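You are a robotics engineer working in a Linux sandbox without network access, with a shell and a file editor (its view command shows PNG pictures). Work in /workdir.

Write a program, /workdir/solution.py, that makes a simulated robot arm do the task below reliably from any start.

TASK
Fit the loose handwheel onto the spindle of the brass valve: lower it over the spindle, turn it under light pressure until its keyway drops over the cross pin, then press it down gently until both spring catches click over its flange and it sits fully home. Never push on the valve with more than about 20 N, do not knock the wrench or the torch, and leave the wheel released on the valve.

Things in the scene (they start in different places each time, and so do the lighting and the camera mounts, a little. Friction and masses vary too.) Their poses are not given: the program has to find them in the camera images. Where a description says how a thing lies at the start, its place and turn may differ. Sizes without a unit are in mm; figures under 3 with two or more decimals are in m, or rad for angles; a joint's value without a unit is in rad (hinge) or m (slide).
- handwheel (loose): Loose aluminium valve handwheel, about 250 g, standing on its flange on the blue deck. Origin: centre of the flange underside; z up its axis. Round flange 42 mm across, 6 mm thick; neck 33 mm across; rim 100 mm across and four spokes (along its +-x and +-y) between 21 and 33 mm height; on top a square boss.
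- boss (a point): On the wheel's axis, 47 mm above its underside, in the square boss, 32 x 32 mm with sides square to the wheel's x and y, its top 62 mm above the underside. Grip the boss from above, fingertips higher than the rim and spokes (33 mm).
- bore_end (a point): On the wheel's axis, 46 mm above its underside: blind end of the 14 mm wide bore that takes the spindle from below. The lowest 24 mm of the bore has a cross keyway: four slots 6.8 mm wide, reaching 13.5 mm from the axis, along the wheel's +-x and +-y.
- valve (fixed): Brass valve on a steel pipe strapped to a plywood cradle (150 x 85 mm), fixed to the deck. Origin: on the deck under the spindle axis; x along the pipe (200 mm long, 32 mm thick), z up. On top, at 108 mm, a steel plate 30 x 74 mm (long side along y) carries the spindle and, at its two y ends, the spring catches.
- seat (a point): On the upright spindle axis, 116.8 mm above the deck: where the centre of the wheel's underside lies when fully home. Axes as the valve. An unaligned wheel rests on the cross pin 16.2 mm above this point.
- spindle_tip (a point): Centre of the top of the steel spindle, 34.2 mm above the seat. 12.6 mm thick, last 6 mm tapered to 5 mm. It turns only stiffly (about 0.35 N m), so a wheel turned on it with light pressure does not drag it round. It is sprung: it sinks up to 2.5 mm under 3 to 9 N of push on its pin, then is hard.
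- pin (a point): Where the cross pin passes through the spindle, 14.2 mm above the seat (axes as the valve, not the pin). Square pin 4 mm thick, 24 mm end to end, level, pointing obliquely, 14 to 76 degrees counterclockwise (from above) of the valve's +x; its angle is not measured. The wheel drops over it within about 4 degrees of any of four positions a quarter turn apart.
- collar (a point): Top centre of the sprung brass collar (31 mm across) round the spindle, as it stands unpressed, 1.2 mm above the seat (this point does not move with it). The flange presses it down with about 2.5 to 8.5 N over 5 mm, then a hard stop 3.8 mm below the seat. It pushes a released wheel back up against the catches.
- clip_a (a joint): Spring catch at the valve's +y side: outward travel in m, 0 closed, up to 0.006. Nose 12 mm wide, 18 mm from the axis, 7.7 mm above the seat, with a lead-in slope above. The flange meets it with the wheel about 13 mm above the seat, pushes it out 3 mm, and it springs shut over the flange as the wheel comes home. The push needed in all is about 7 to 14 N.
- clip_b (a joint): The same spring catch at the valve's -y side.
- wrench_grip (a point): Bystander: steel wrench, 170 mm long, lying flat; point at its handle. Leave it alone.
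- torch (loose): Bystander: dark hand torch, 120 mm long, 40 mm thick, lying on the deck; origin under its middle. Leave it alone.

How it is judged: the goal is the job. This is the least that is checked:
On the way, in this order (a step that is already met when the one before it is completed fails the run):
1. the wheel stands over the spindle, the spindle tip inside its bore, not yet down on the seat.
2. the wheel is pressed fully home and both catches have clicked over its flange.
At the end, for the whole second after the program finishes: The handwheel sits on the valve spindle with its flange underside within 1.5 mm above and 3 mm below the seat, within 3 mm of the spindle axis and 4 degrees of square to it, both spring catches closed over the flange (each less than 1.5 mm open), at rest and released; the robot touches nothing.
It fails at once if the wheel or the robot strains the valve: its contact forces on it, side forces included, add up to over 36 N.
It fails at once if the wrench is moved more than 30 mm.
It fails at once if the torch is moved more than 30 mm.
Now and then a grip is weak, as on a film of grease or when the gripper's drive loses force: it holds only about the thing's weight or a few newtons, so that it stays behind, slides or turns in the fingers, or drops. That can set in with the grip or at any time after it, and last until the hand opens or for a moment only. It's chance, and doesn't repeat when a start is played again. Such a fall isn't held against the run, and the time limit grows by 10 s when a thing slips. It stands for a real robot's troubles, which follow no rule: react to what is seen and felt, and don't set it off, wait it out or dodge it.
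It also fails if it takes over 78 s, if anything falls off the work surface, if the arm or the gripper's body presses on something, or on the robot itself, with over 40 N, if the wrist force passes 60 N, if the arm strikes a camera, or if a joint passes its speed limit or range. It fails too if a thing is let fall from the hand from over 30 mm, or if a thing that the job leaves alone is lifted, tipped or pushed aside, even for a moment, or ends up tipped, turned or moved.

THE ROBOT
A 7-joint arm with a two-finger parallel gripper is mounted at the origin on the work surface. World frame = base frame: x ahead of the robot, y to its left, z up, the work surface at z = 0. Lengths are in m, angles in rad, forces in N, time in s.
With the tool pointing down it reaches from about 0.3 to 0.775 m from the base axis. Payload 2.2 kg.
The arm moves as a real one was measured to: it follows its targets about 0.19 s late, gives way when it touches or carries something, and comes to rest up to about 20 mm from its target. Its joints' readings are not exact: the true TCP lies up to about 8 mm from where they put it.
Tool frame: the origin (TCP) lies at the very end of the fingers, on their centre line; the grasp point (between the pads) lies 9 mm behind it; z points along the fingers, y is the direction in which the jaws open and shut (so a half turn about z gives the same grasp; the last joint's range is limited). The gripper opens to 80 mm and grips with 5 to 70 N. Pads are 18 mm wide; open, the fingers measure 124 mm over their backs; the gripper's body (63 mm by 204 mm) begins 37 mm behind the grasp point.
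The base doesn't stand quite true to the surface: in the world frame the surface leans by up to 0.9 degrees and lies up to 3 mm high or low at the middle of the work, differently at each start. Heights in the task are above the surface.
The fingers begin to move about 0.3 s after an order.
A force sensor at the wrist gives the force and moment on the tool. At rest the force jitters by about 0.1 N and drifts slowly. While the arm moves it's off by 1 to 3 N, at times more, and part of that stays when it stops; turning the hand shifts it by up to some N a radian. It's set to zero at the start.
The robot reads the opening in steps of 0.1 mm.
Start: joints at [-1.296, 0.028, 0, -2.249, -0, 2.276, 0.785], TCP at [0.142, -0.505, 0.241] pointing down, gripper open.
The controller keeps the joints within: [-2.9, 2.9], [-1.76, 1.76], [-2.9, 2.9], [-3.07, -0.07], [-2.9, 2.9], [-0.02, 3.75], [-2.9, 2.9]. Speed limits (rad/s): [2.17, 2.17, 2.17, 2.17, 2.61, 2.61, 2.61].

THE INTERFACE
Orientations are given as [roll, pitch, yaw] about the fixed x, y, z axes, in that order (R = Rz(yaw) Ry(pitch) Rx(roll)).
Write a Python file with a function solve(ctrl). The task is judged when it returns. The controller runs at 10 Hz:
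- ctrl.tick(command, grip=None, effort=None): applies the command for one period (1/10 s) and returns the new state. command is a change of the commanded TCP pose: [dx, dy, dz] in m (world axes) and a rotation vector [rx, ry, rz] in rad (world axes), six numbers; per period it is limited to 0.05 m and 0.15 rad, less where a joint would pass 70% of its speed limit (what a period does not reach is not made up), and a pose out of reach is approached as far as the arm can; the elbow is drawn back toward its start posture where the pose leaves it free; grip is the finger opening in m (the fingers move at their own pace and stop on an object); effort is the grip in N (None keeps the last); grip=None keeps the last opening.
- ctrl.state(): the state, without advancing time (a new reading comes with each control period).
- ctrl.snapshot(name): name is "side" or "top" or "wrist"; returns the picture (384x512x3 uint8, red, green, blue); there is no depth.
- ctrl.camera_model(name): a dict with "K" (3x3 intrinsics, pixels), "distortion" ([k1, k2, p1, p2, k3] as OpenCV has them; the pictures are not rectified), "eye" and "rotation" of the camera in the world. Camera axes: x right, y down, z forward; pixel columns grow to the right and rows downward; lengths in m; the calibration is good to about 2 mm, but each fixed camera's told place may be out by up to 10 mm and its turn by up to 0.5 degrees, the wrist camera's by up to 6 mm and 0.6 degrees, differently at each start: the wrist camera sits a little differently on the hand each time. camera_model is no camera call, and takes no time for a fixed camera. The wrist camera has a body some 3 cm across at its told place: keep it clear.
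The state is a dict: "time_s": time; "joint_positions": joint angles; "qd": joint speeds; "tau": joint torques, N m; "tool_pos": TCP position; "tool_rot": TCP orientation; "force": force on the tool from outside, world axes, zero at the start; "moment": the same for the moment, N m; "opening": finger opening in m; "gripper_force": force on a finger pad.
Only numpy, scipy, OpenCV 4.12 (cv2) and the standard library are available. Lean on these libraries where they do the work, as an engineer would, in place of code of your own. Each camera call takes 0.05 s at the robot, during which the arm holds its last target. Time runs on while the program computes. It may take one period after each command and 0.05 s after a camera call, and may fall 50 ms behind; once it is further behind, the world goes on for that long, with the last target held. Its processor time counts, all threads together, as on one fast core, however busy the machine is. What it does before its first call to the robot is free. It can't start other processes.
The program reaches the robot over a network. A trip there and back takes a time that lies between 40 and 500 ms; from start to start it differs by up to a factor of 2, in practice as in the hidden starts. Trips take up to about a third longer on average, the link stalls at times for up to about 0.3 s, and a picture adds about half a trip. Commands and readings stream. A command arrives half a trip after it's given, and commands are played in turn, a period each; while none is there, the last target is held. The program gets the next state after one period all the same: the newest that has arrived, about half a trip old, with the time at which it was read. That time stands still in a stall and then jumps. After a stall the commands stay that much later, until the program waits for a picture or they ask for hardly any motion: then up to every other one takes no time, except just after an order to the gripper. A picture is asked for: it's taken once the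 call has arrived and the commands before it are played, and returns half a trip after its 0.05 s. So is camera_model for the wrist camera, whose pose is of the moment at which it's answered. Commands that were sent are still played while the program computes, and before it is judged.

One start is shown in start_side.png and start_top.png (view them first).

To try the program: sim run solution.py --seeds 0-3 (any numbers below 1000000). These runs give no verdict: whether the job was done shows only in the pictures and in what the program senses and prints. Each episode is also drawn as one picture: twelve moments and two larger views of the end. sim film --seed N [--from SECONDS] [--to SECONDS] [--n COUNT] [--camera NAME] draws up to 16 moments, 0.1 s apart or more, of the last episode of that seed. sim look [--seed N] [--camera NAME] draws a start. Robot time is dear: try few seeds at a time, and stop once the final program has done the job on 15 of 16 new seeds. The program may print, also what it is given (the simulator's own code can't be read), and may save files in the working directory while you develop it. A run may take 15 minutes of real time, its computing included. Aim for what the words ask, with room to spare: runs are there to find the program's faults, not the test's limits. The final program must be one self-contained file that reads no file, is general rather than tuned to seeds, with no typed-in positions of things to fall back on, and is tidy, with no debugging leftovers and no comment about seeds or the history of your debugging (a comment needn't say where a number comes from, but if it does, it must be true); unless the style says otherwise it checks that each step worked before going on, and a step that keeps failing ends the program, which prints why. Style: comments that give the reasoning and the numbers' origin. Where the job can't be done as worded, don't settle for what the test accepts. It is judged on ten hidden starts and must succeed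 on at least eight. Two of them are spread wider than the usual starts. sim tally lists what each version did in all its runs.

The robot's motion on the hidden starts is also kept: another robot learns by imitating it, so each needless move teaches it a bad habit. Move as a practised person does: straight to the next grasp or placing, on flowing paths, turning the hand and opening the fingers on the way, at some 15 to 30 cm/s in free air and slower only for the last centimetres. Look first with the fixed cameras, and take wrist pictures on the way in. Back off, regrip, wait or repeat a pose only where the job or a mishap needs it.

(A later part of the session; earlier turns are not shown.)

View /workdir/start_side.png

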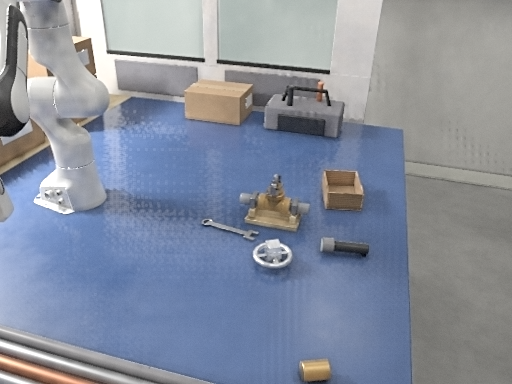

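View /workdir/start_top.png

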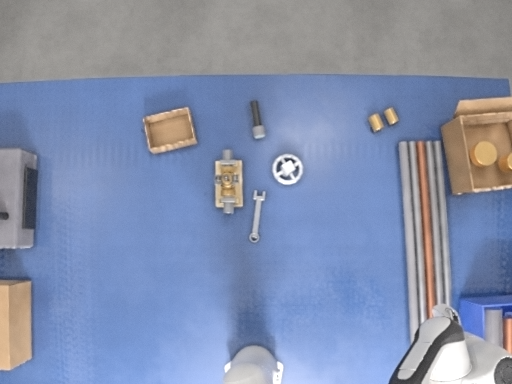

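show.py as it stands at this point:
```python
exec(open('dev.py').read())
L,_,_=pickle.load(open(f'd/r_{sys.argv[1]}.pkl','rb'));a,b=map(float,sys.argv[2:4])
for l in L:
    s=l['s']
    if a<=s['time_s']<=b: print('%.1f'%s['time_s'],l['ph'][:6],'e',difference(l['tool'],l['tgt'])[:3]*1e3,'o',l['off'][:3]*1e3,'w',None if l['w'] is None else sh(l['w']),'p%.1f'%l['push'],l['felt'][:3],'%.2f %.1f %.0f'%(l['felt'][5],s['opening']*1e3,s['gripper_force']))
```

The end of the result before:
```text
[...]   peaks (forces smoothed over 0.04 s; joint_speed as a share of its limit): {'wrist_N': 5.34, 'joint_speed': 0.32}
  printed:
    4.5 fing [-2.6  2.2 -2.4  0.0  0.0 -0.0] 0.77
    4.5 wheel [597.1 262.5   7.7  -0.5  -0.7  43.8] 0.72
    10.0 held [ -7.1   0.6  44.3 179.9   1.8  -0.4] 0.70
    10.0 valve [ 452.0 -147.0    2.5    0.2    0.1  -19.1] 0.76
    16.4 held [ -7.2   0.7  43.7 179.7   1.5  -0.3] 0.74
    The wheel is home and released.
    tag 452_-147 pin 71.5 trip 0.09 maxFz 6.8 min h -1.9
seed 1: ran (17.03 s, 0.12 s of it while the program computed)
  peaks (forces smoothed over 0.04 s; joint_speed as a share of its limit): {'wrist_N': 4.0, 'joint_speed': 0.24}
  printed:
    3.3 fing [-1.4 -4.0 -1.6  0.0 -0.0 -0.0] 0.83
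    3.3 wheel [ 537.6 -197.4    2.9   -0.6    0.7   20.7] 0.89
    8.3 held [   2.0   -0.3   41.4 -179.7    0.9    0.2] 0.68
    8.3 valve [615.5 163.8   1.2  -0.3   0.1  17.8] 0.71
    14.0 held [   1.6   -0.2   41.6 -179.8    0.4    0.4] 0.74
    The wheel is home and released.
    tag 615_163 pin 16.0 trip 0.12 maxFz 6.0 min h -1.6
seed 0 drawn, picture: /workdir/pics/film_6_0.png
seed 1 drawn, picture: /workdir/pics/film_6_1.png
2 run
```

```bash
cd /workdir; python3 show.py 452_-147 3.3 19; python3 show.py 615_163 10 15
```

View /workdir/pics/film_6_0.png

```text
3.3 reach_ e [-35.7 -66.3  11.1] o [ 0.1  0.3 -0.3] w None p0.0 [-0.3 -0.7 -0.7] 0.00 80.4 0
3.4 reach_ e [-32.8 -59.5  11.7] o [ 0.1  0.3 -0.4] w None p0.0 [-1.7  0.2  0.5] 0.00 80.4 0
3.5 reach_ e [-29.2 -52.8  11.8] o [ 0.2  0.3 -0.4] w None p0.0 [-0.6  0.3 -0.7] 0.00 80.4 0
3.6 reach_ e [-25.6 -45.7  10.8] o [ 0.2  0.3 -0.4] w None p0.0 [-1.7 -0.0 -1.0] 0.00 80.4 0
3.7 reach_ e [-22.0 -38.1   9.2] o [ 0.3  0.2 -0.5] w None p0.0 [-2.1  0.1 -0.0] 0.01 80.4 0
3.8 reach_ e [-18.4 -29.9   7.4] o [ 0.4  0.2 -0.6] w None p0.0 [-0.7  0.1  0.0] 0.00 80.4 0
3.9 reach_ e [-14.7 -21.3   5.7] o [ 0.5  0.2 -0.6] w None p0.0 [-1.7  0.6 -0.5] 0.01 80.4 0
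4.0 reach_ e [-10.8 -12.4   4.2] o [ 0.6  0.2 -0.7] w None p0.0 [-1.6  0.9 -0.1] -0.00 80.4 0
4.1 reach_ e [-7.1 -5.1  2.8] o [ 0.9  0.1 -0.8] w None p0.0 [-1.4 -0.3 -0.2] -0.00 80.4 0
4.2 reach_ e [-4.2 -1.0  1.7] o [ 1.3  0.1 -1.0] w None p0.0 [-1.2 -0.1  0.0] 0.01 80.4 0
4.3 reach_ e [-2.0  0.2  0.7] o [ 1.6  0.0 -1.1] w None p0.0 [-1.8  0.2 -0.5] 0.01 80.4 0
4.7 grip_w e [ 1.0 -0.5  2.5] o [ 1.0  0.3 -0.9] w None p0.0 [-1.7  0.0 -0.0] 0.01 80.4 0
4.8 grip_w e [ 0.7  0.3 11.0] o [ 0.6  0.4 -0.8] w None p0.0 [-1.6  0.1 -0.1] 0.01 80.4 0
4.9 grip_w e [ 0.3  0.9 23.8] o [ 0.5  0.6 -0.7] w None p0.0 [-1.4  0.2  0.2] 0.00 80.4 0
5.0 grip_w e [-0.2  1.1 38.4] o [ 0.5  0.7 -0.7] w None p0.0 [-1.3 -0.2  0.5] 0.01 80.4 0
5.1 grip_w e [-0.9  1.2 51.1] o [ 0.5  0.7 -0.7] w None p0.0 [-2.0  0.0  0.5] 0.01 75.0 0
5.2 grip_w e [-1.6  0.9 59.1] o [ 0.5  0.7 -0.8] w None p0.0 [-0.8 -0.8  0.9] 0.01 65.6 0
5.3 grip_w e [-2.2  0.5 61.6] o [ 0.5  0.7 -0.8] w None p0.0 [-1.2 -0.2 -0.5] 0.01 60.6 0
5.4 grip_w e [-2.8  0.3 58.6] o [ 0.5  0.7 -0.8] w None p0.0 [-1.8  0.5 -0.9] 0.01 60.0 0
5.5 grip_w e [-3.3 -0.0 50.7] o [ 0.6  0.7 -0.8] w None p0.0 [-2.2 -0.8  0.8] 0.00 60.0 0
5.6 grip_w e [-3.8 -0.4 38.7] o [ 0.6  0.7 -0.8] w None p0.0 [-1.8  0.4 -0.1] 0.01 60.0 0
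5.7 grip_w e [-4.7 -1.0 23.5] o [ 0.6  0.8 -0.8] w None p0.0 [-1.1 -0.8 -0.1] 0.00 60.0 0
5.8 grip_w e [-6.0 -1.6  9.2] o [ 0.8  0.8 -0.7] w None p0.0 [-1.3 -0.4 -0.5] 0.00 60.0 0
5.9 grip_w e [-7.0 -2.2  0.0] o [ 1.2  0.9 -0.5] w None p0.0 [-1.2 -0.4 -0.6] 0.01 60.0 0
6.0 grip_w e [-7.4 -2.6 -3.6] o [2.8 1.5 0.3] w None p0.0 [-1.7  0.3 -0.7] 0.01 60.0 0
6.1 grip_w e [-6.7 -2.4 -3.5] o [4.2 2.0 1.0] w None p0.0 [-1.8  0.1 -0.3] 0.01 60.0 0
6.2 grip_w e [-5.1 -1.7 -2.3] o [4.7 2.2 1.2] w None p0.0 [-1.7 -0.7 -0.1] -0.00 60.0 0
6.3 grip_w e [-2.5 -0.9 -0.4] o [4.4 2.1 0.8] w None p0.0 [-2.2 -0.3  0.2] 0.02 60.0 0
6.4 grip_w e [ 1.0 -0.2  1.7] o [3.9 2.0 0.4] w None p0.0 [-2.1  0.1 -0.3] 0.01 54.5 0
6.5 grip_w e [3.6 0.1 2.8] o [ 3.0  2.0 -0.2] w None p0.0 [-1.8 -0.4 -0.1] 0.01 45.1 0
6.6 grip_w e [ 4.5 -0.3  2.7] o [ 2.2  2.1 -0.6] w None p0.0 [-2.1 -0.4  0.7] 0.02 35.2 0
6.7 grip_w e [ 4.7 -0.1  2.7] o [ 1.4  2.1 -1.0] w None p0.0 [-2.5 -1.2  3.1] 0.01 32.0 60
6.8 grip_w e [4.9 0.3 2.7] o [ 1.4  2.1 -1.0] w None p0.0 [-2.6 -1.4  4.6] 0.01 32.0 60
6.9 carry_ e [5.0 0.7 0.9] o [ 0.5  1.9 -1.5] w [  -5.1  433.1 -114.1    1.1   -0.8  -26.1] p0.0 [-2.0 -1.4  4.6] 0.01 32.0 60
7.0 carry_ e [ 5.0  0.9 -4.3] o [-0.4  1.8 -2.0] w [  -5.1  433.1 -114.0    1.1   -0.9  -26.2] p0.0 [-1.4 -1.1  3.7] -0.01 32.0 60
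7.1 carry_ e [  5.1   1.9 -12.7] o [-1.2  1.5 -2.6] w [  -5.4  433.5 -113.8    1.1   -0.9  -26.3] p0.0 [-1.3 -0.3 -0.6] 0.00 32.0 60
7.2 carry_ e [  4.8   4.1 -24.5] o [-1.4  1.4 -2.5] w [  -6.8  433.7 -113.6    0.9   -0.7  -26.1] p0.0 [-1.8  0.4 -3.3] 0.01 32.0 60
7.3 carry_ e [  5.4   7.2 -37.6] o [-1.4  1.3 -2.4] w [  -8.1  433.4 -112.0    0.7   -0.3  -25.6] p0.0 [-1.5 -0.1 -3.7] 0.00 32.0 60
7.4 carry_ e [  8.0  13.0 -49.0] o [-1.5  1.2 -2.2] w [  -8.6  433.3 -106.4    0.6    0.0  -25.1] p0.0 [-2.2  0.1 -3.8] -0.00 32.0 60
7.5 carry_ e [ 12.8  21.9 -56.6] o [-1.5  1.2 -2.1] w [ -8.5 433.2 -95.9   0.5   0.2 -24.5] p0.0 [-1.5  0.2 -3.8] -0.00 32.0 60
7.6 carry_ e [ 19.1  33.1 -59.8] o [-1.5  1.1 -2.1] w [ -8.1 431.3 -81.1   0.5   0.2 -23.8] p0.0 [-1.6  0.5 -3.8] 0.00 32.0 60
7.7 carry_ e [ 26.4  44.9 -58.8] o [-1.6  1.1 -2.0] w [ -7.6 426.2 -63.2   0.5   0.2 -22.9] p0.0 [-1.5  1.1 -3.4] 0.00 32.0 60
7.8 carry_ e [ 33.8  56.1 -54.5] o [-1.6  1.1 -2.0] w [ -7.1 416.8 -43.8   0.5   0.2 -21.8] p0.0 [-1.2  1.4 -3.2] -0.00 32.0 60
7.9 carry_ e [ 40.6  65.6 -48.0] o [-1.7  1.0 -2.0] w [ -7.1 402.7 -24.5   0.5   0.2 -20.6] p0.0 [-1.9  2.2 -1.8] 0.01 32.0 60
8.0 carry_ e [ 46.9  73.3 -41.0] o [-1.7  1.0 -2.0] w [ -6.9 384.9  -6.9   1.0   0.1 -19.3] p0.0 [-1.7  0.0 -2.6] 0.01 32.0 60
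8.1 carry_ e [ 51.1  77.8 -34.8] o [-1.8  1.0 -2.0] w [ -7.8 362.1   8.0   1.2   0.0 -18.0] p0.0 [-2.3  0.7 -2.1] 0.01 32.0 60
8.2 carry_ e [ 53.6  79.6 -29.1] o [-1.8  1.0 -2.0] w [ -9.5 335.4  20.6   1.3  -0.1 -16.5] p0.0 [-2.5  0.8 -2.2] 0.01 32.0 60
8.3 carry_ e [ 54.7  79.6 -23.9] o [-1.9  1.0 -2.0] w [-12.0 306.2  31.1   1.3  -0.2 -15.1] p0.0 [-2.1 -0.5 -2.4] 0.01 32.0 60
8.4 carry_ e [ 54.4  78.0 -19.1] o [-1.9  1.0 -2.0] w [-15.2 275.4  40.0   1.2  -0.3 -13.6] p0.0 [-2.5 -0.4 -2.0] 0.01 32.0 60
8.5 carry_ e [ 52.9  75.1 -14.9] o [-2.0  1.0 -2.0] w [-18.9 243.9  47.1   1.0  -0.3 -12.1] p0.0 [-3.0  0.5 -2.6] 0.01 32.0 60
8.6 carry_ e [ 50.5  71.1 -11.3] o [-2.0  1.0 -1.9] w [-23.0 212.2  52.7   0.8  -0.4 -10.6] p0.0 [-2.1 -1.8 -3.3] 0.01 32.0 60
8.7 carry_ e [47.2 66.4 -8.4] o [-2.0  1.0 -1.9] w [-27.5 181.5  57.0   0.8  -0.4  -9.2] p0.0 [-2.2 -1.0 -1.5] 0.02 32.0 60
8.8 carry_ e [43.3 61.4 -6.1] o [-2.1  1.0 -1.9] w [-32.3 152.4  60.1   0.8  -0.4  -7.9] p0.0 [-2.6 -0.4 -3.7] 0.02 32.0 60
8.9 carry_ e [38.9 56.2 -4.3] o [-2.1  1.1 -1.9] w [-37.1 125.5  62.3   1.0  -0.4  -6.7] p0.0 [-3.2 -0.8 -2.1] 0.02 32.0 60
9.0 carry_ e [34.2 50.8 -3.0] o [-2.1  1.1 -1.9] w [-41.8 101.0  63.7   1.4  -0.3  -5.6] p0.0 [-2.9 -0.9 -2.3] 0.01 32.0 60
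9.1 carry_ e [29.3 44.3 -2.0] o [-2.1  1.1 -1.9] w [-46.0  78.3  64.6   1.5  -0.4  -4.4] p0.0 [-3.3 -1.5 -2.2] 0.02 32.0 60
9.2 carry_ e [24.1 36.9 -1.3] o [-2.2  1.1 -1.9] w [-49.7  57.4  65.2   1.2  -0.5  -3.3] p0.0 [-3.3 -2.0 -3.5] 0.02 32.0 60
9.3 carry_ e [18.8 29.3 -0.9] o [-2.2  1.2 -1.9] w [-53.1  39.7  65.4   1.0  -0.6  -2.4] p0.0 [-2.9 -1.0 -3.1] 0.02 32.0 60
9.4 carry_ e [13.5 21.6 -0.7] o [-2.2  1.2 -1.9] w [-56.0  25.3  65.5   1.0  -0.7  -1.6] p0.0 [-3.0 -1.3 -2.4] 0.01 32.0 60
9.5 carry_ e [ 8.4 13.4 -0.7] o [-2.2  1.2 -1.9] w [-58.2  14.1  65.5   0.9  -0.7  -1.0] p0.0 [-3.4 -1.1 -3.1] 0.02 32.0 60
9.6 carry_ e [ 4.1  6.6 -0.7] o [-2.3  1.2 -1.8] w [-59.9   6.3  65.5   0.9  -0.7  -0.5] p0.0 [-2.3 -1.3 -2.7] 0.01 32.0 60
9.7 carry_ e [ 1.6  2.8 -0.7] o [-2.4  1.0 -1.7] w [-60.9   1.8  65.6   0.9  -0.8  -0.3] p0.0 [-3.3 -1.2 -3.2] 0.02 32.0 60
9.8 carry_ e [ 0.5  1.3 -0.6] o [-2.5  0.7 -1.6] w [-61.4   0.0  65.6   0.9  -0.8  -0.2] p0.0 [-2.8 -0.9 -2.9] 0.02 32.0 60
10.1 lower_ e [-3.3  3.2 -1.4] o [-1.8  0.1 -1.2] w [-65.8   5.3  65.5   0.4  -2.1  -0.5] p0.0 [-2.5 -0.5 -3.1] 0.02 32.0 60
10.2 lower_ e [-7.4  5.3 -1.0] o [-1.3 -0.4 -0.9] w [-66.2   5.4  65.4   0.4  -2.0  -0.5] p0.0 [-2.6 -0.7 -2.8] 0.02 32.0 60
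10.3 lower_ e [-14.3   8.5   0.1] o [-0.8 -0.8 -0.8] w [-67.0   5.2  65.6   0.3  -1.7  -0.5] p0.0 [-3.0 -0.6 -3.4] 0.03 32.0 60
10.4 lower_ e [-21.1  11.4   3.1] o [-0.7 -0.9 -0.9] w [-65.7   4.7  67.3   0.1  -1.5  -1.1] p0.0 [-2.9 -0.4 -2.9] 0.03 32.0 60
10.5 lower_ e [-26.4  13.3   6.8] o [-0.6 -1.0 -1.1] w [-61.4   3.5  68.9  -0.1  -1.6  -3.0] p0.0 [-2.8 -0.6 -2.5] 0.03 32.0 60
10.6 lower_ e [-30.1  14.0  10.4] o [-0.5 -1.0 -1.2] w [-54.8   2.0  69.6  -0.2  -1.7  -5.8] p0.0 [-2.2 -1.4 -2.5] 0.03 32.0 60
10.7 lower_ e [-31.7  14.0  13.4] o [-0.3 -1.0 -1.3] w [-47.0   0.8  68.7  -0.3  -1.7  -9.5] p0.0 [-2.3 -0.9 -2.7] 0.02 32.0 60
10.8 lower_ e [-30.4  12.9  16.2] o [-0.2 -1.0 -1.4] w [-38.2  -0.1  66.5  -0.3  -1.5 -13.7] p0.0 [-2.8 -0.7 -3.0] 0.02 32.0 60
10.9 lower_ e [-25.6  10.4  18.4] o [-0.1 -1.1 -1.5] w [-28.9  -0.8  63.2  -0.3  -1.1 -18.0] p0.0 [-1.7 -1.0 -3.0] 0.01 32.0 60
11.0 lower_ e [-18.4   6.8  18.1] o [ 0.1 -1.1 -1.5] w [-19.9  -1.4  58.7  -0.4  -0.7 -22.2] p0.0 [-1.4 -0.8 -2.3] 0.00 32.0 60
11.1 lower_ e [-11.9   3.6  13.9] o [ 0.4 -1.1 -1.6] w [-12.9  -1.9  53.1  -0.6  -0.3 -25.8] p0.0 [-1.5 -0.7 -2.4] -0.00 32.0 60
11.2 lower_ e [-7.3  1.3  7.6] o [ 0.7 -1.2 -1.7] w [ -8.1  -2.2  46.8  -0.8   0.2 -28.6] p0.0 [-1.3  0.5 -2.7] -0.01 32.0 60
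11.3 lower_ e [-4.8  0.1  1.9] o [ 1.3 -1.2 -1.8] w [ -5.4  -2.3  41.2  -1.0   0.4 -30.3] p0.0 [-1.6 -0.2 -3.3] -0.01 32.0 60
11.4 lower_ e [-3.6 -0.4 -1.5] o [ 2.0 -1.0 -1.3] w [ -4.3  -2.3  37.9  -1.1   0.6 -31.1] p0.0 [-1.1 -0.0 -3.7] -0.00 32.0 60
11.5 lower_ e [-3.0 -0.7 -2.4] o [ 2.4 -0.9 -0.7] w [ -3.6  -2.2  37.0  -1.1   0.7 -31.4] p0.0 [-1.5 -0.0 -2.8] 0.00 32.0 60
11.6 lower_ e [-2.3 -0.9 -1.9] o [ 2.6 -0.7 -0.5] w [ -2.8  -2.1  37.5  -1.0   0.7 -31.5] p0.0 [-1.5 -0.1 -2.2] 0.01 32.0 60
11.7 lower_ e [-1.5 -1.1 -1.5] o [ 2.6 -0.5 -0.4] w [ -1.8  -1.9  37.8  -0.8   0.6 -31.7] p0.0 [-1.0 -0.2 -2.8] 0.00 32.0 60
11.8 lower_ e [-0.4 -1.2 -1.1] o [ 2.6 -0.3 -0.3] w [ -0.5  -1.6  38.2  -0.6   0.4 -31.9] p0.0 [-1.5 -0.1 -2.9] 0.00 32.0 60
11.9 lower_ e [ 0.7 -1.1 -0.7] o [ 2.3 -0.1 -0.2] w [  0.7  -1.1  38.5  -0.4   0.2 -32.1] p0.0 [-0.8 -0.1 -2.7] 0.00 32.0 60
12.0 lower_ e [ 1.4 -0.9  0.0] o [ 2.0 -0.0 -0.1] w [  1.4  -0.6  38.7  -0.3   0.1 -32.3] p0.0 [-0.1 -0.1 -0.4] -0.01 32.0 60
12.1 lower_ e [ 1.8 -0.8  1.9] o [ 1.6  0.1 -0.1] w [  1.8  -0.3  38.9  -0.2   0.0 -32.4] p0.0 [-0.1  0.2 -0.4] 0.01 32.0 60
12.2 lower_ e [ 2.0 -0.7  4.7] o [ 1.3  0.1 -0.2] w [  2.0  -0.1  39.2  -0.1  -0.0 -32.4] p0.0 [-0.1  0.4 -0.0] -0.00 32.0 60
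12.3 lower_ e [ 1.8 -0.6  7.6] o [ 1.1  0.2 -0.3] w [  1.9  -0.0  38.9  -0.1  -0.0 -32.5] p0.0 [0.0 0.5 0.3] 0.01 32.0 60
12.4 lower_ e [ 1.2 -0.5 10.1] o [ 1.0  0.3 -0.4] w [  1.3  -0.0  37.8  -0.0  -0.0 -32.5] p0.0 [-0.3  0.4  0.0] 0.01 32.0 60
12.5 lower_ e [ 0.2 -0.2 12.0] o [ 1.1  0.2 -0.6] w [  0.3  -0.0  36.1   0.0  -0.1 -32.6] p0.0 [-0.1  0.8  0.3] 0.00 32.0 60
12.6 lower_ e [-0.6  0.1 12.7] o [ 1.2  0.2 -0.9] w [ -0.5  -0.0  33.6   0.1  -0.1 -32.7] p0.0 [-0.5  0.4  0.5] 0.00 32.0 60
12.7 lower_ e [-1.0  0.3 12.0] o [ 1.3  0.2 -1.1] w [ -1.0   0.0  30.4   0.1  -0.1 -32.7] p0.0 [0.4 0.1 0.9] -0.02 32.0 60
12.8 lower_ e [ 0.2 -0.1 11.3] o [ 1.3  0.2 -1.5] w [  0.5   0.1  28.0   0.3  -0.3 -32.8] p0.0 [ 0.3 -0.7  2.5] 0.01 32.0 60
12.9 lower_ e [ 0.4 -0.7  9.6] o [ 1.2  0.3 -2.1] w [  0.9  -0.4  25.7   0.3  -0.4 -32.9] p0.0 [ 0.7 -0.4  0.3] -0.01 32.0 60
13.0 lean e [ 0.5 -0.7  6.3] o [ 1.2  0.3 -2.1] w [  1.0  -0.5  22.5   0.3  -0.3 -32.9] p1.2 [ 0.9 -0.3  0.3] -0.00 32.0 60
13.1 lean e [ 0.6 -0.7  3.3] o [ 1.2  0.3 -2.1] w [  1.0  -0.4  19.5   0.2  -0.3 -32.9] p2.4 [ 0.7 -0.3  0.4] -0.00 32.0 60
13.2 lean e [ 0.6 -0.6  1.1] o [ 1.2  0.3 -2.1] w [  1.0  -0.4  17.3   0.1  -0.2 -32.9] p3.6 [ 1.2 -0.3  0.0] -0.01 32.0 60
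13.3 lean e [ 0.6 -0.6 -0.6] o [ 1.2  0.3 -2.1] w [  1.0  -0.4  15.6   0.1  -0.2 -32.9] p4.8 [ 0.6 -0.5  2.4] 0.00 32.0 60
13.4 lean e [ 0.6 -0.7 -0.3] o [ 1.2  0.3 -2.1] w [  1.0  -0.4  15.3   0.1  -0.2 -32.9] p5.0 [ 0.4 -0.2  3.6] -0.01 32.0 60
13.5 lean e [ 0.6 -0.7 -0.0] o [ 1.2  0.3 -2.1] w [  1.0  -0.4  15.3   0.1  -0.2 -32.9] p5.0 [ 0.6 -0.2  3.4] -0.00 32.0 60
13.6 lean e [ 0.6 -0.6 -0.2] o [ 1.2  0.3 -2.1] w [  1.0  -0.4  15.1   0.1  -0.2 -32.9] p5.4 [ 0.6 -0.4  3.9] -0.01 32.0 60
13.7 turn_u e [ 0.5 -0.8 -0.2] o [ 1.2  0.3 -2.1] w [  1.0  -0.4  14.9   0.1  -0.2 -32.9] p5.4 [ 0.7 -0.3  4.3] -0.00 32.0 60
13.8 turn_u e [ 0.3 -1.0 -0.1] o [ 1.2  0.3 -2.1] w [  1.0  -0.4  14.9   0.1  -0.1 -32.9] p5.4 [ 0.4 -0.5  4.3] -0.01 32.0 60
13.9 turn_u e [ 0.2 -1.0 -0.1] o [ 1.2  0.3 -2.1] w [  0.9  -0.4  14.8   0.1  -0.1 -32.4] p5.4 [ 0.4 -0.5  4.6] -0.02 32.0 60
14.0 turn_u e [ 0.0 -1.1 -0.0] o [ 1.2  0.3 -2.1] w [  0.8  -0.4  14.7   0.1  -0.1 -31.4] p5.4 [ 0.6 -0.4  4.7] -0.02 32.0 60
14.1 turn_u e [-0.1 -1.1  0.0] o [ 1.2  0.3 -2.1] w [  0.8  -0.4  14.7   0.1  -0.1 -30.1] p5.4 [ 1.0 -0.7  4.4] -0.02 32.0 60
14.2 turn_u e [-0.1 -1.1  0.0] o [ 1.2  0.3 -2.1] w [  0.7  -0.3  14.7   0.2  -0.1 -28.8] p5.4 [ 0.9 -1.1  4.6] -0.01 32.0 60
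14.3 turn_u e [-0.2 -1.1  0.0] o [ 1.2  0.3 -2.1] w [  0.6  -0.3  14.7   0.2  -0.1 -27.4] p5.4 [ 1.2 -1.3  4.6] -0.01 32.0 60
14.4 turn_u e [-0.2 -1.1  0.0] o [ 1.2  0.3 -2.1] w [  0.6  -0.3  14.8   0.3  -0.2 -26.0] p5.4 [ 1.1 -1.6  3.8] -0.01 32.0 60
14.5 turn_u e [-0.2 -1.1  0.0] o [ 1.2  0.3 -2.1] w [  0.7  -0.3  14.7   0.3  -0.2 -24.6] p5.4 [ 0.8 -1.3  4.5] -0.00 32.0 60
14.6 turn_u e [-0.1 -1.1 -0.1] o [ 1.2  0.3 -2.1] w [  0.8  -0.3  14.6   0.4  -0.2 -23.2] p5.4 [ 0.0 -1.7  4.2] 0.01 32.0 60
14.7 turn_u e [-0.1 -0.8 -0.7] o [ 1.2  0.3 -2.1] w [  0.6  -0.2  13.9   0.4  -0.1 -21.7] p5.4 [ 1.4 -2.0  0.8] 0.03 32.0 60
14.8 turn_u e [ 0.3 -0.6 -1.8] o [ 1.2  0.3 -2.1] w [  0.7  -0.4  12.1   0.3   0.0 -20.3] p5.4 [-0.0 -1.5  1.6] 0.01 32.0 60
14.9 press_ e [ 0.7 -0.4 -1.3] o [ 1.2  0.3 -2.1] w [  1.0  -0.3  10.8   0.3   0.2 -19.4] p5.1 [-0.3 -1.5  2.5] 0.02 32.0 60
15.0 press_ e [ 0.6 -0.3 -0.5] o [ 1.2  0.3 -2.1] w [  0.9  -0.3  10.4   0.3   0.2 -19.1] p5.1 [-0.1 -1.4  2.8] 0.00 32.0 60
15.1 press_ e [ 0.6 -0.3 -0.1] o [ 1.2  0.3 -2.1] w [  0.9  -0.3  10.3   0.3   0.2 -19.0] p5.5 [-0.5 -1.1  3.2] 0.01 32.0 60
15.2 press_ e [ 0.7 -0.3 -0.4] o [ 1.2  0.3 -2.1] w [  1.0  -0.4   9.9   0.3   0.2 -18.9] p6.2 [-0.3 -1.3  3.2] 0.01 32.0 60
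15.3 press_ e [ 0.8 -0.3 -0.8] o [ 1.2  0.3 -2.1] w [  1.0  -0.4   9.2   0.3   0.2 -18.9] p6.7 [-0.6 -0.9  3.5] 0.02 32.0 60
15.4 press_ e [ 0.8 -0.3 -0.9] o [ 1.2  0.3 -2.1] w [  1.0  -0.4   8.3   0.3   0.2 -18.9] p7.0 [-0.5 -1.0  3.9] 0.01 32.0 60
15.5 press_ e [ 0.8 -0.3 -0.7] o [ 1.2  0.3 -2.1] w [  1.0  -0.4   7.6   0.3   0.2 -18.9] p7.2 [-0.7 -1.1  4.2] 0.01 32.0 60
15.6 press_ e [ 0.7 -0.3 -0.9] o [ 1.2  0.3 -2.1] w [  1.0  -0.4   6.7   0.3   0.3 -18.9] p7.5 [ 0.1 -0.9  1.2] 0.00 32.0 60
15.7 press_ e [ 0.8 -0.2 -2.6] o [ 1.2  0.3 -2.1] w [  0.9  -0.3   4.1   0.2   0.4 -18.9] p7.7 [ 0.6 -0.9  1.5] 0.01 32.0 60
15.8 press_ e [ 0.7 -0.2 -3.1] o [ 1.2  0.3 -2.1] w [  0.7  -0.4   1.1   0.2   0.5 -18.8] p7.0 [ 0.5 -0.1 -2.4] -0.02 32.0 60
15.9 press_ e [ 0.9 -0.3 -2.2] o [ 1.2  0.3 -2.1] w [  1.0  -0.4  -1.1   0.1   0.5 -18.8] p6.0 [-0.8 -0.2  4.9] 0.01 32.0 60
16.0 press_ e [ 1.0 -0.3  0.0] o [ 1.2  0.3 -2.1] w [  1.1  -0.4  -1.1   0.1   0.4 -18.8] p5.5 [-1.3 -0.3  5.4] 0.02 32.0 60
16.1 press_ e [ 1.2 -0.3 -0.1] o [ 1.2  0.3 -2.1] w [  1.3  -0.3  -1.2   0.2   0.4 -18.8] p6.2 [-1.7 -0.1  5.5] 0.02 32.0 60
16.2 press_ e [ 1.2 -0.2 -0.5] o [ 1.2  0.3 -2.1] w [  1.3  -0.3  -1.8   0.2   0.2 -18.8] p6.8 [-1.5 -0.1  5.9] 0.02 32.0 60
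16.6 releas e [ 1.0 -0.1 -0.1] o [ 1.2  0.3 -2.1] w [  1.1  -0.4  -1.9   0.1   0.5 -18.9] p4.6 [-1.6  0.0  6.8] 0.01 32.0 60
16.6 releas e [ 1.0 -0.1 -0.1] o [ 1.2  0.3 -2.1] w [  1.1  -0.4  -1.9   0.1   0.5 -18.9] p2.3 [-1.5 -0.1  6.8] 0.02 32.0 60
16.8 releas e [ 1.1 -0.2 -0.1] o [ 1.2  0.3 -2.1] w [  1.2  -0.4  -1.9   0.1   0.5 -18.9] p0.0 [-2.0  0.1  6.7] 0.01 32.0 60
16.9 releas e [ 1.2 -0.2 -0.0] o [ 1.2  0.3 -2.1] w None p0.0 [-1.8  0.2  6.7] 0.02 32.0 60
16.9 releas e [1.6 0.0 0.2] o [ 1.2  0.3 -2.1] w None p0.0 [-0.7 -0.3  2.7] 0.01 37.5 0
17.1 releas e [1.6 0.3 0.2] o [ 1.2  0.3 -2.1] w None p0.0 [-0.6 -0.3  2.9] 0.01 46.9 0
17.1 run e [ 1.4  0.5 -4.0] o [ 0.8  0.1 -2.1] w None p0.0 [-1.0 -0.2  2.8] 0.01 56.6 0
17.2 run e [  1.3   0.6 -15.3] o [ 0.5  0.0 -2.0] w None p0.0 [-1.3  0.0  2.6] 0.01 59.5 0
17.4 run e [  1.3   0.5 -31.1] o [ 0.4 -0.0 -2.0] w None p0.0 [-0.8 -0.2  2.1] 0.01 59.9 0
17.4 run e [  1.8   0.5 -45.8] o [ 0.3 -0.0 -2.0] w None p0.0 [-1.3 -0.2  1.4] 0.01 60.0 0
17.6 run e [  2.8   0.6 -53.2] o [ 0.3 -0.0 -1.9] w None p0.0 [-0.8  0.6  0.8] 0.01 60.0 0
17.6 run e [  4.4   0.4 -49.5] o [ 0.3 -0.1 -1.9] w None p0.0 [-0.6  0.6  1.5] 0.02 60.0 0
17.8 run e [  5.6   0.3 -35.0] o [ 0.2 -0.1 -1.9] w None p0.0 [-0.8 -0.2  2.5] 0.02 60.0 0
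17.9 run e [  5.8   0.4 -17.0] o [ 0.1 -0.1 -1.8] w None p0.0 [-0.2  0.5  2.9] 0.01 60.0 0
17.9 run e [ 5.1  0.6 -3.5] o [-0.1 -0.1 -1.9] w None p0.0 [-1.0  0.9  4.3] 0.01 60.0 0
18.1 run e [4.1 0.8 3.4] o [-0.8 -0.2 -2.6] w None p0.0 [-1.1  0.0  3.6] 0.01 60.0 0
10.0 lower_ e [ 0.0  0.1 -2.9] o [ 2.9 -1.0 -0.4] w [-0.2  0.3 35.8  0.3  0.4  2.0] p0.0 [-0.1 -0.2  0.0] -0.00 31.7 60
10.1 lower_ e [ 0.8  0.0 -0.6] o [ 2.6 -0.9 -0.2] w [ 0.5 -0.1 36.4  0.1  0.3  2.0] p0.0 [-0.2 -0.1  0.5] -0.00 31.7 60
10.2 lower_ e [ 1.1 -0.1  2.2] o [ 2.4 -0.9  0.1] w [ 0.8 -0.4 36.6  0.0  0.3  2.0] p0.0 [ 0.1 -0.2  0.4] 0.00 31.7 60
10.3 lower_ e [ 1.1 -0.1  5.3] o [ 2.3 -0.9  0.4] w [ 0.7 -0.6 36.5 -0.1  0.3  2.0] p0.0 [ 0.1 -0.2  0.1] -0.00 31.7 60
10.4 lower_ e [ 1.2 -0.2  8.8] o [ 2.2 -0.9  0.3] w [ 0.8 -0.7 36.5 -0.2  0.3  2.0] p0.0 [-0.0 -0.1  0.2] -0.00 31.7 60
10.5 lower_ e [ 1.3 -0.2 12.0] o [ 2.0 -0.8 -0.0] w [ 1.0 -0.8 36.2 -0.3  0.3  2.0] p0.0 [ 0.3 -0.2  0.4] 0.00 31.7 60
10.6 lower_ e [ 1.3 -0.3 13.9] o [ 1.9 -0.8 -0.5] w [ 0.9 -1.0 34.8 -0.4  0.2  2.0] p0.0 [ 0.3 -0.1  0.0] 0.00 31.7 60
10.7 lower_ e [ 1.1 -0.5 13.7] o [ 1.8 -0.7 -1.0] w [ 0.8 -1.2 32.1 -0.4  0.1  2.0] p0.0 [-0.0 -0.3  0.5] -0.00 31.7 60
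10.8 lower_ e [ 0.5 -0.4 12.0] o [ 1.8 -0.7 -1.4] w [ 0.2 -0.9 28.7 -0.5  0.1  2.1] p0.0 [-1.7  1.0  2.4] -0.01 31.7 60
10.9 lower_ e [ 0.0  0.7 10.8] o [ 1.8 -0.8 -2.0] w [ 0.2  0.2 27.0 -0.5  0.1  2.2] p0.0 [-0.8  0.3  3.7] 0.00 31.7 60
11.0 lean e [-0.4  1.0  8.7] o [ 1.8 -0.8 -2.0] w [-0.1  0.6 24.9 -0.5  0.0  2.2] p1.2 [-0.8  0.7  0.6] -0.00 31.7 60
11.1 lean e [-0.5  1.0  4.9] o [ 1.8 -0.8 -2.0] w [-0.2  0.7 21.1 -0.6  0.0  2.2] p2.4 [-0.7  1.1  0.5] -0.00 31.7 60
11.2 lean e [-0.6  1.1  1.4] o [ 1.8 -0.8 -2.0] w [-0.3  0.9 17.6 -0.5  0.1  2.2] p3.6 [-0.6  0.8  0.6] -0.00 31.7 60
11.3 lean e [-0.5  1.1 -0.7] o [ 1.8 -0.8 -2.0] w [-0.2  0.9 15.5 -0.4  0.1  2.1] p4.8 [-1.4  1.0  3.7] -0.01 31.7 60
11.4 lean e [-0.5  1.1 -0.1] o [ 1.8 -0.8 -2.0] w [-0.2  0.9 15.4 -0.4  0.1  2.0] p5.0 [-1.2  0.8  3.8] -0.00 31.7 60
11.5 lean e [-0.5  1.0 -0.1] o [ 1.8 -0.8 -2.0] w [-0.3  0.9 15.4 -0.4  0.1  1.9] p5.0 [-1.1  0.7  4.5] -0.01 31.7 60
11.6 turn_u e [-0.6  1.1 -0.1] o [ 1.8 -0.8 -2.0] w [-0.3  0.9 15.3 -0.4  0.1  1.9] p5.0 [-1.2  0.8  4.7] -0.01 31.7 60
11.7 turn_u e [-0.6  1.1 -0.2] o [ 1.8 -0.8 -2.0] w [-0.3  0.9 15.1 -0.4  0.1  1.9] p5.0 [-1.1  0.7  5.0] -0.00 31.7 60
11.8 turn_u e [-0.6  1.2 -0.1] o [ 1.8 -0.8 -2.0] w [-0.3  1.0 15.0 -0.4  0.1  1.9] p5.0 [-1.2  0.4  4.9] -0.02 31.7 60
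11.9 turn_u e [-0.5  1.1  0.0] o [ 1.8 -0.8 -2.0] w [-0.3  0.8 15.0 -0.4  0.1  2.9] p5.0 [-1.3  0.9  5.4] -0.03 31.7 60
12.0 turn_u e [-0.4  1.2  0.1] o [ 1.8 -0.8 -2.0] w [-0.2  0.9 15.1 -0.4  0.1  4.1] p5.0 [-0.7  0.2  5.0] -0.02 31.7 60
12.1 turn_u e [-0.4  1.2 -0.0] o [ 1.8 -0.8 -2.0] w [-0.1  0.9 15.0 -0.3  0.1  5.5] p5.0 [-1.2  0.6  4.8] -0.02 31.7 60
12.2 turn_u e [-0.4  1.2 -0.0] o [ 1.8 -0.8 -2.0] w [-0.1  0.9 15.0 -0.3  0.1  6.8] p5.0 [-1.2  0.8  5.4] -0.02 31.7 60
12.3 turn_u e [-0.4  1.2 -0.0] o [ 1.8 -0.8 -2.0] w [-0.1  0.9 15.0 -0.3  0.1  8.2] p5.0 [-1.0  0.6  5.1] -0.02 31.7 60
12.4 turn_u e [-0.3  1.2 -0.1] o [ 1.8 -0.8 -2.0] w [-0.0  1.0 14.9 -0.3  0.1  9.6] p5.0 [-1.3  0.3  5.4] -0.01 31.7 60
12.5 turn_u e [-0.3  1.2 -0.1] o [ 1.8 -0.8 -2.0] w [-0.0  1.0 14.8 -0.3  0.1 11.0] p5.0 [-1.4  0.6  5.6] -0.01 31.7 60
12.6 turn_u e [-0.8  1.2 -1.4] o [ 1.8 -0.8 -2.0] w [-0.5  1.1 13.5 -0.2  0.2 12.4] p5.0 [-0.9  2.0  1.8] -0.00 31.7 60
12.7 press_ e [-0.9  1.2 -2.8] o [ 1.8 -0.8 -2.0] w [-0.7  1.3 10.6 -0.1  0.3 13.8] p4.9 [-0.7  0.5  3.6] -0.01 31.7 60
12.8 press_ e [-0.8  1.3 -1.0] o [ 1.8 -0.8 -2.0] w [-0.6  1.4  9.7 -0.1  0.3 15.0] p4.1 [-0.8  0.9  2.9] -0.01 31.7 60
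12.9 press_ e [-0.7  1.2 -0.0] o [ 1.8 -0.8 -2.0] w [-0.6  1.3  9.7 -0.1  0.3 15.4] p4.3 [-0.6  0.8  2.7] -0.02 31.7 60
13.0 press_ e [-0.6  1.1 -0.1] o [ 1.8 -0.8 -2.0] w [-0.5  1.2  9.6 -0.1  0.2 15.6] p5.0 [-1.2  0.6  3.5] -0.01 31.7 60
13.1 press_ e [-0.5  1.1 -0.2] o [ 1.8 -0.8 -2.0] w [-0.4  1.1  9.4 -0.1  0.2 15.6] p5.6 [-1.2  1.1  4.0] -0.00 31.7 60
13.2 press_ e [-0.4  1.0 -0.4] o [ 1.8 -0.8 -2.0] w [-0.2  1.0  9.0 -0.1  0.2 15.6] p6.2 [-1.2  1.1  4.6] 0.00 31.7 60
13.3 press_ e [-0.3  1.0 -0.6] o [ 1.8 -0.8 -2.0] w [-0.2  1.0  8.4 -0.1  0.2 15.6] p6.7 [-1.0  1.4  4.6] -0.00 31.7 60
13.4 press_ e [-0.4  0.9 -0.7] o [ 1.8 -0.8 -2.0] w [-0.2  1.0  7.7 -0.1  0.2 15.7] p7.0 [-1.4  1.2  4.9] -0.00 31.7 60
13.5 press_ e [-0.7  0.9 -2.3] o [ 1.8 -0.8 -2.0] w [-0.6  1.1  5.4 -0.1  0.2 15.7] p7.4 [-0.6  1.9  1.9] 0.00 31.7 60
13.6 press_ e [-1.1  0.9 -4.1] o [ 1.8 -0.8 -2.0] w [-1.0  1.3  1.2 -0.1  0.4 15.7] p6.8 [-0.0  1.4 -0.6] -0.01 31.7 60
13.7 press_ e [-0.9  0.8 -2.7] o [ 1.8 -0.8 -2.0] w [-0.9  1.2 -1.5 -0.1  0.4 15.7] p5.2 [-1.7  1.7  5.3] 0.00 31.7 60
14.1 releas e [-0.7  0.9  0.0] o [ 1.8 -0.8 -2.0] w [-0.9  1.0 -1.6 -0.4  0.9 15.6] p3.5 [-2.4  1.2  5.9] -0.00 31.7 60
14.2 releas e [-0.7  1.0 -0.0] o [ 1.8 -0.8 -2.0] w [-0.9  1.0 -1.6 -0.4  0.9 15.6] p1.7 [-2.2  1.0  6.0] 0.00 31.7 60
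14.3 releas e [-0.6  0.9  0.0] o [ 1.8 -0.8 -2.0] w [-0.9  1.0 -1.6 -0.4  0.8 15.6] p0.0 [-2.7  1.2  5.8] -0.00 31.7 60
14.4 releas e [-0.5  1.0  0.1] o [ 1.8 -0.8 -2.0] w None p0.0 [-3.0  0.9  5.6] -0.00 31.7 60
14.5 releas e [-0.1  1.0  0.2] o [ 1.8 -0.8 -2.0] w None p0.0 [-1.3  0.5  2.3] 0.02 33.9 0
14.6 releas e [ 1.0 -0.4  0.4] o [ 1.8 -0.8 -2.0] w None p0.0 [-0.6  0.5  2.5] 0.00 42.6 0
14.7 run e [ 1.4 -1.7 -3.6] o [ 1.4 -0.3 -2.1] w None p0.0 [-0.4  0.1  2.7] 0.01 52.4 0
14.8 run e [  1.5  -2.3 -14.8] o [ 1.1  0.2 -2.2] w None p0.0 [-0.3 -0.0  2.8] 0.01 58.9 0
14.9 run e [  1.5  -2.2 -30.9] o [ 0.9  0.5 -2.2] w None p0.0 [-0.3  0.3  2.7] 0.01 59.9 0
15.0 run e [  1.7  -1.6 -47.8] o [ 0.9  0.5 -2.1] w None p0.0 [-0.6  0.1  2.2] -0.00 60.0 0
```

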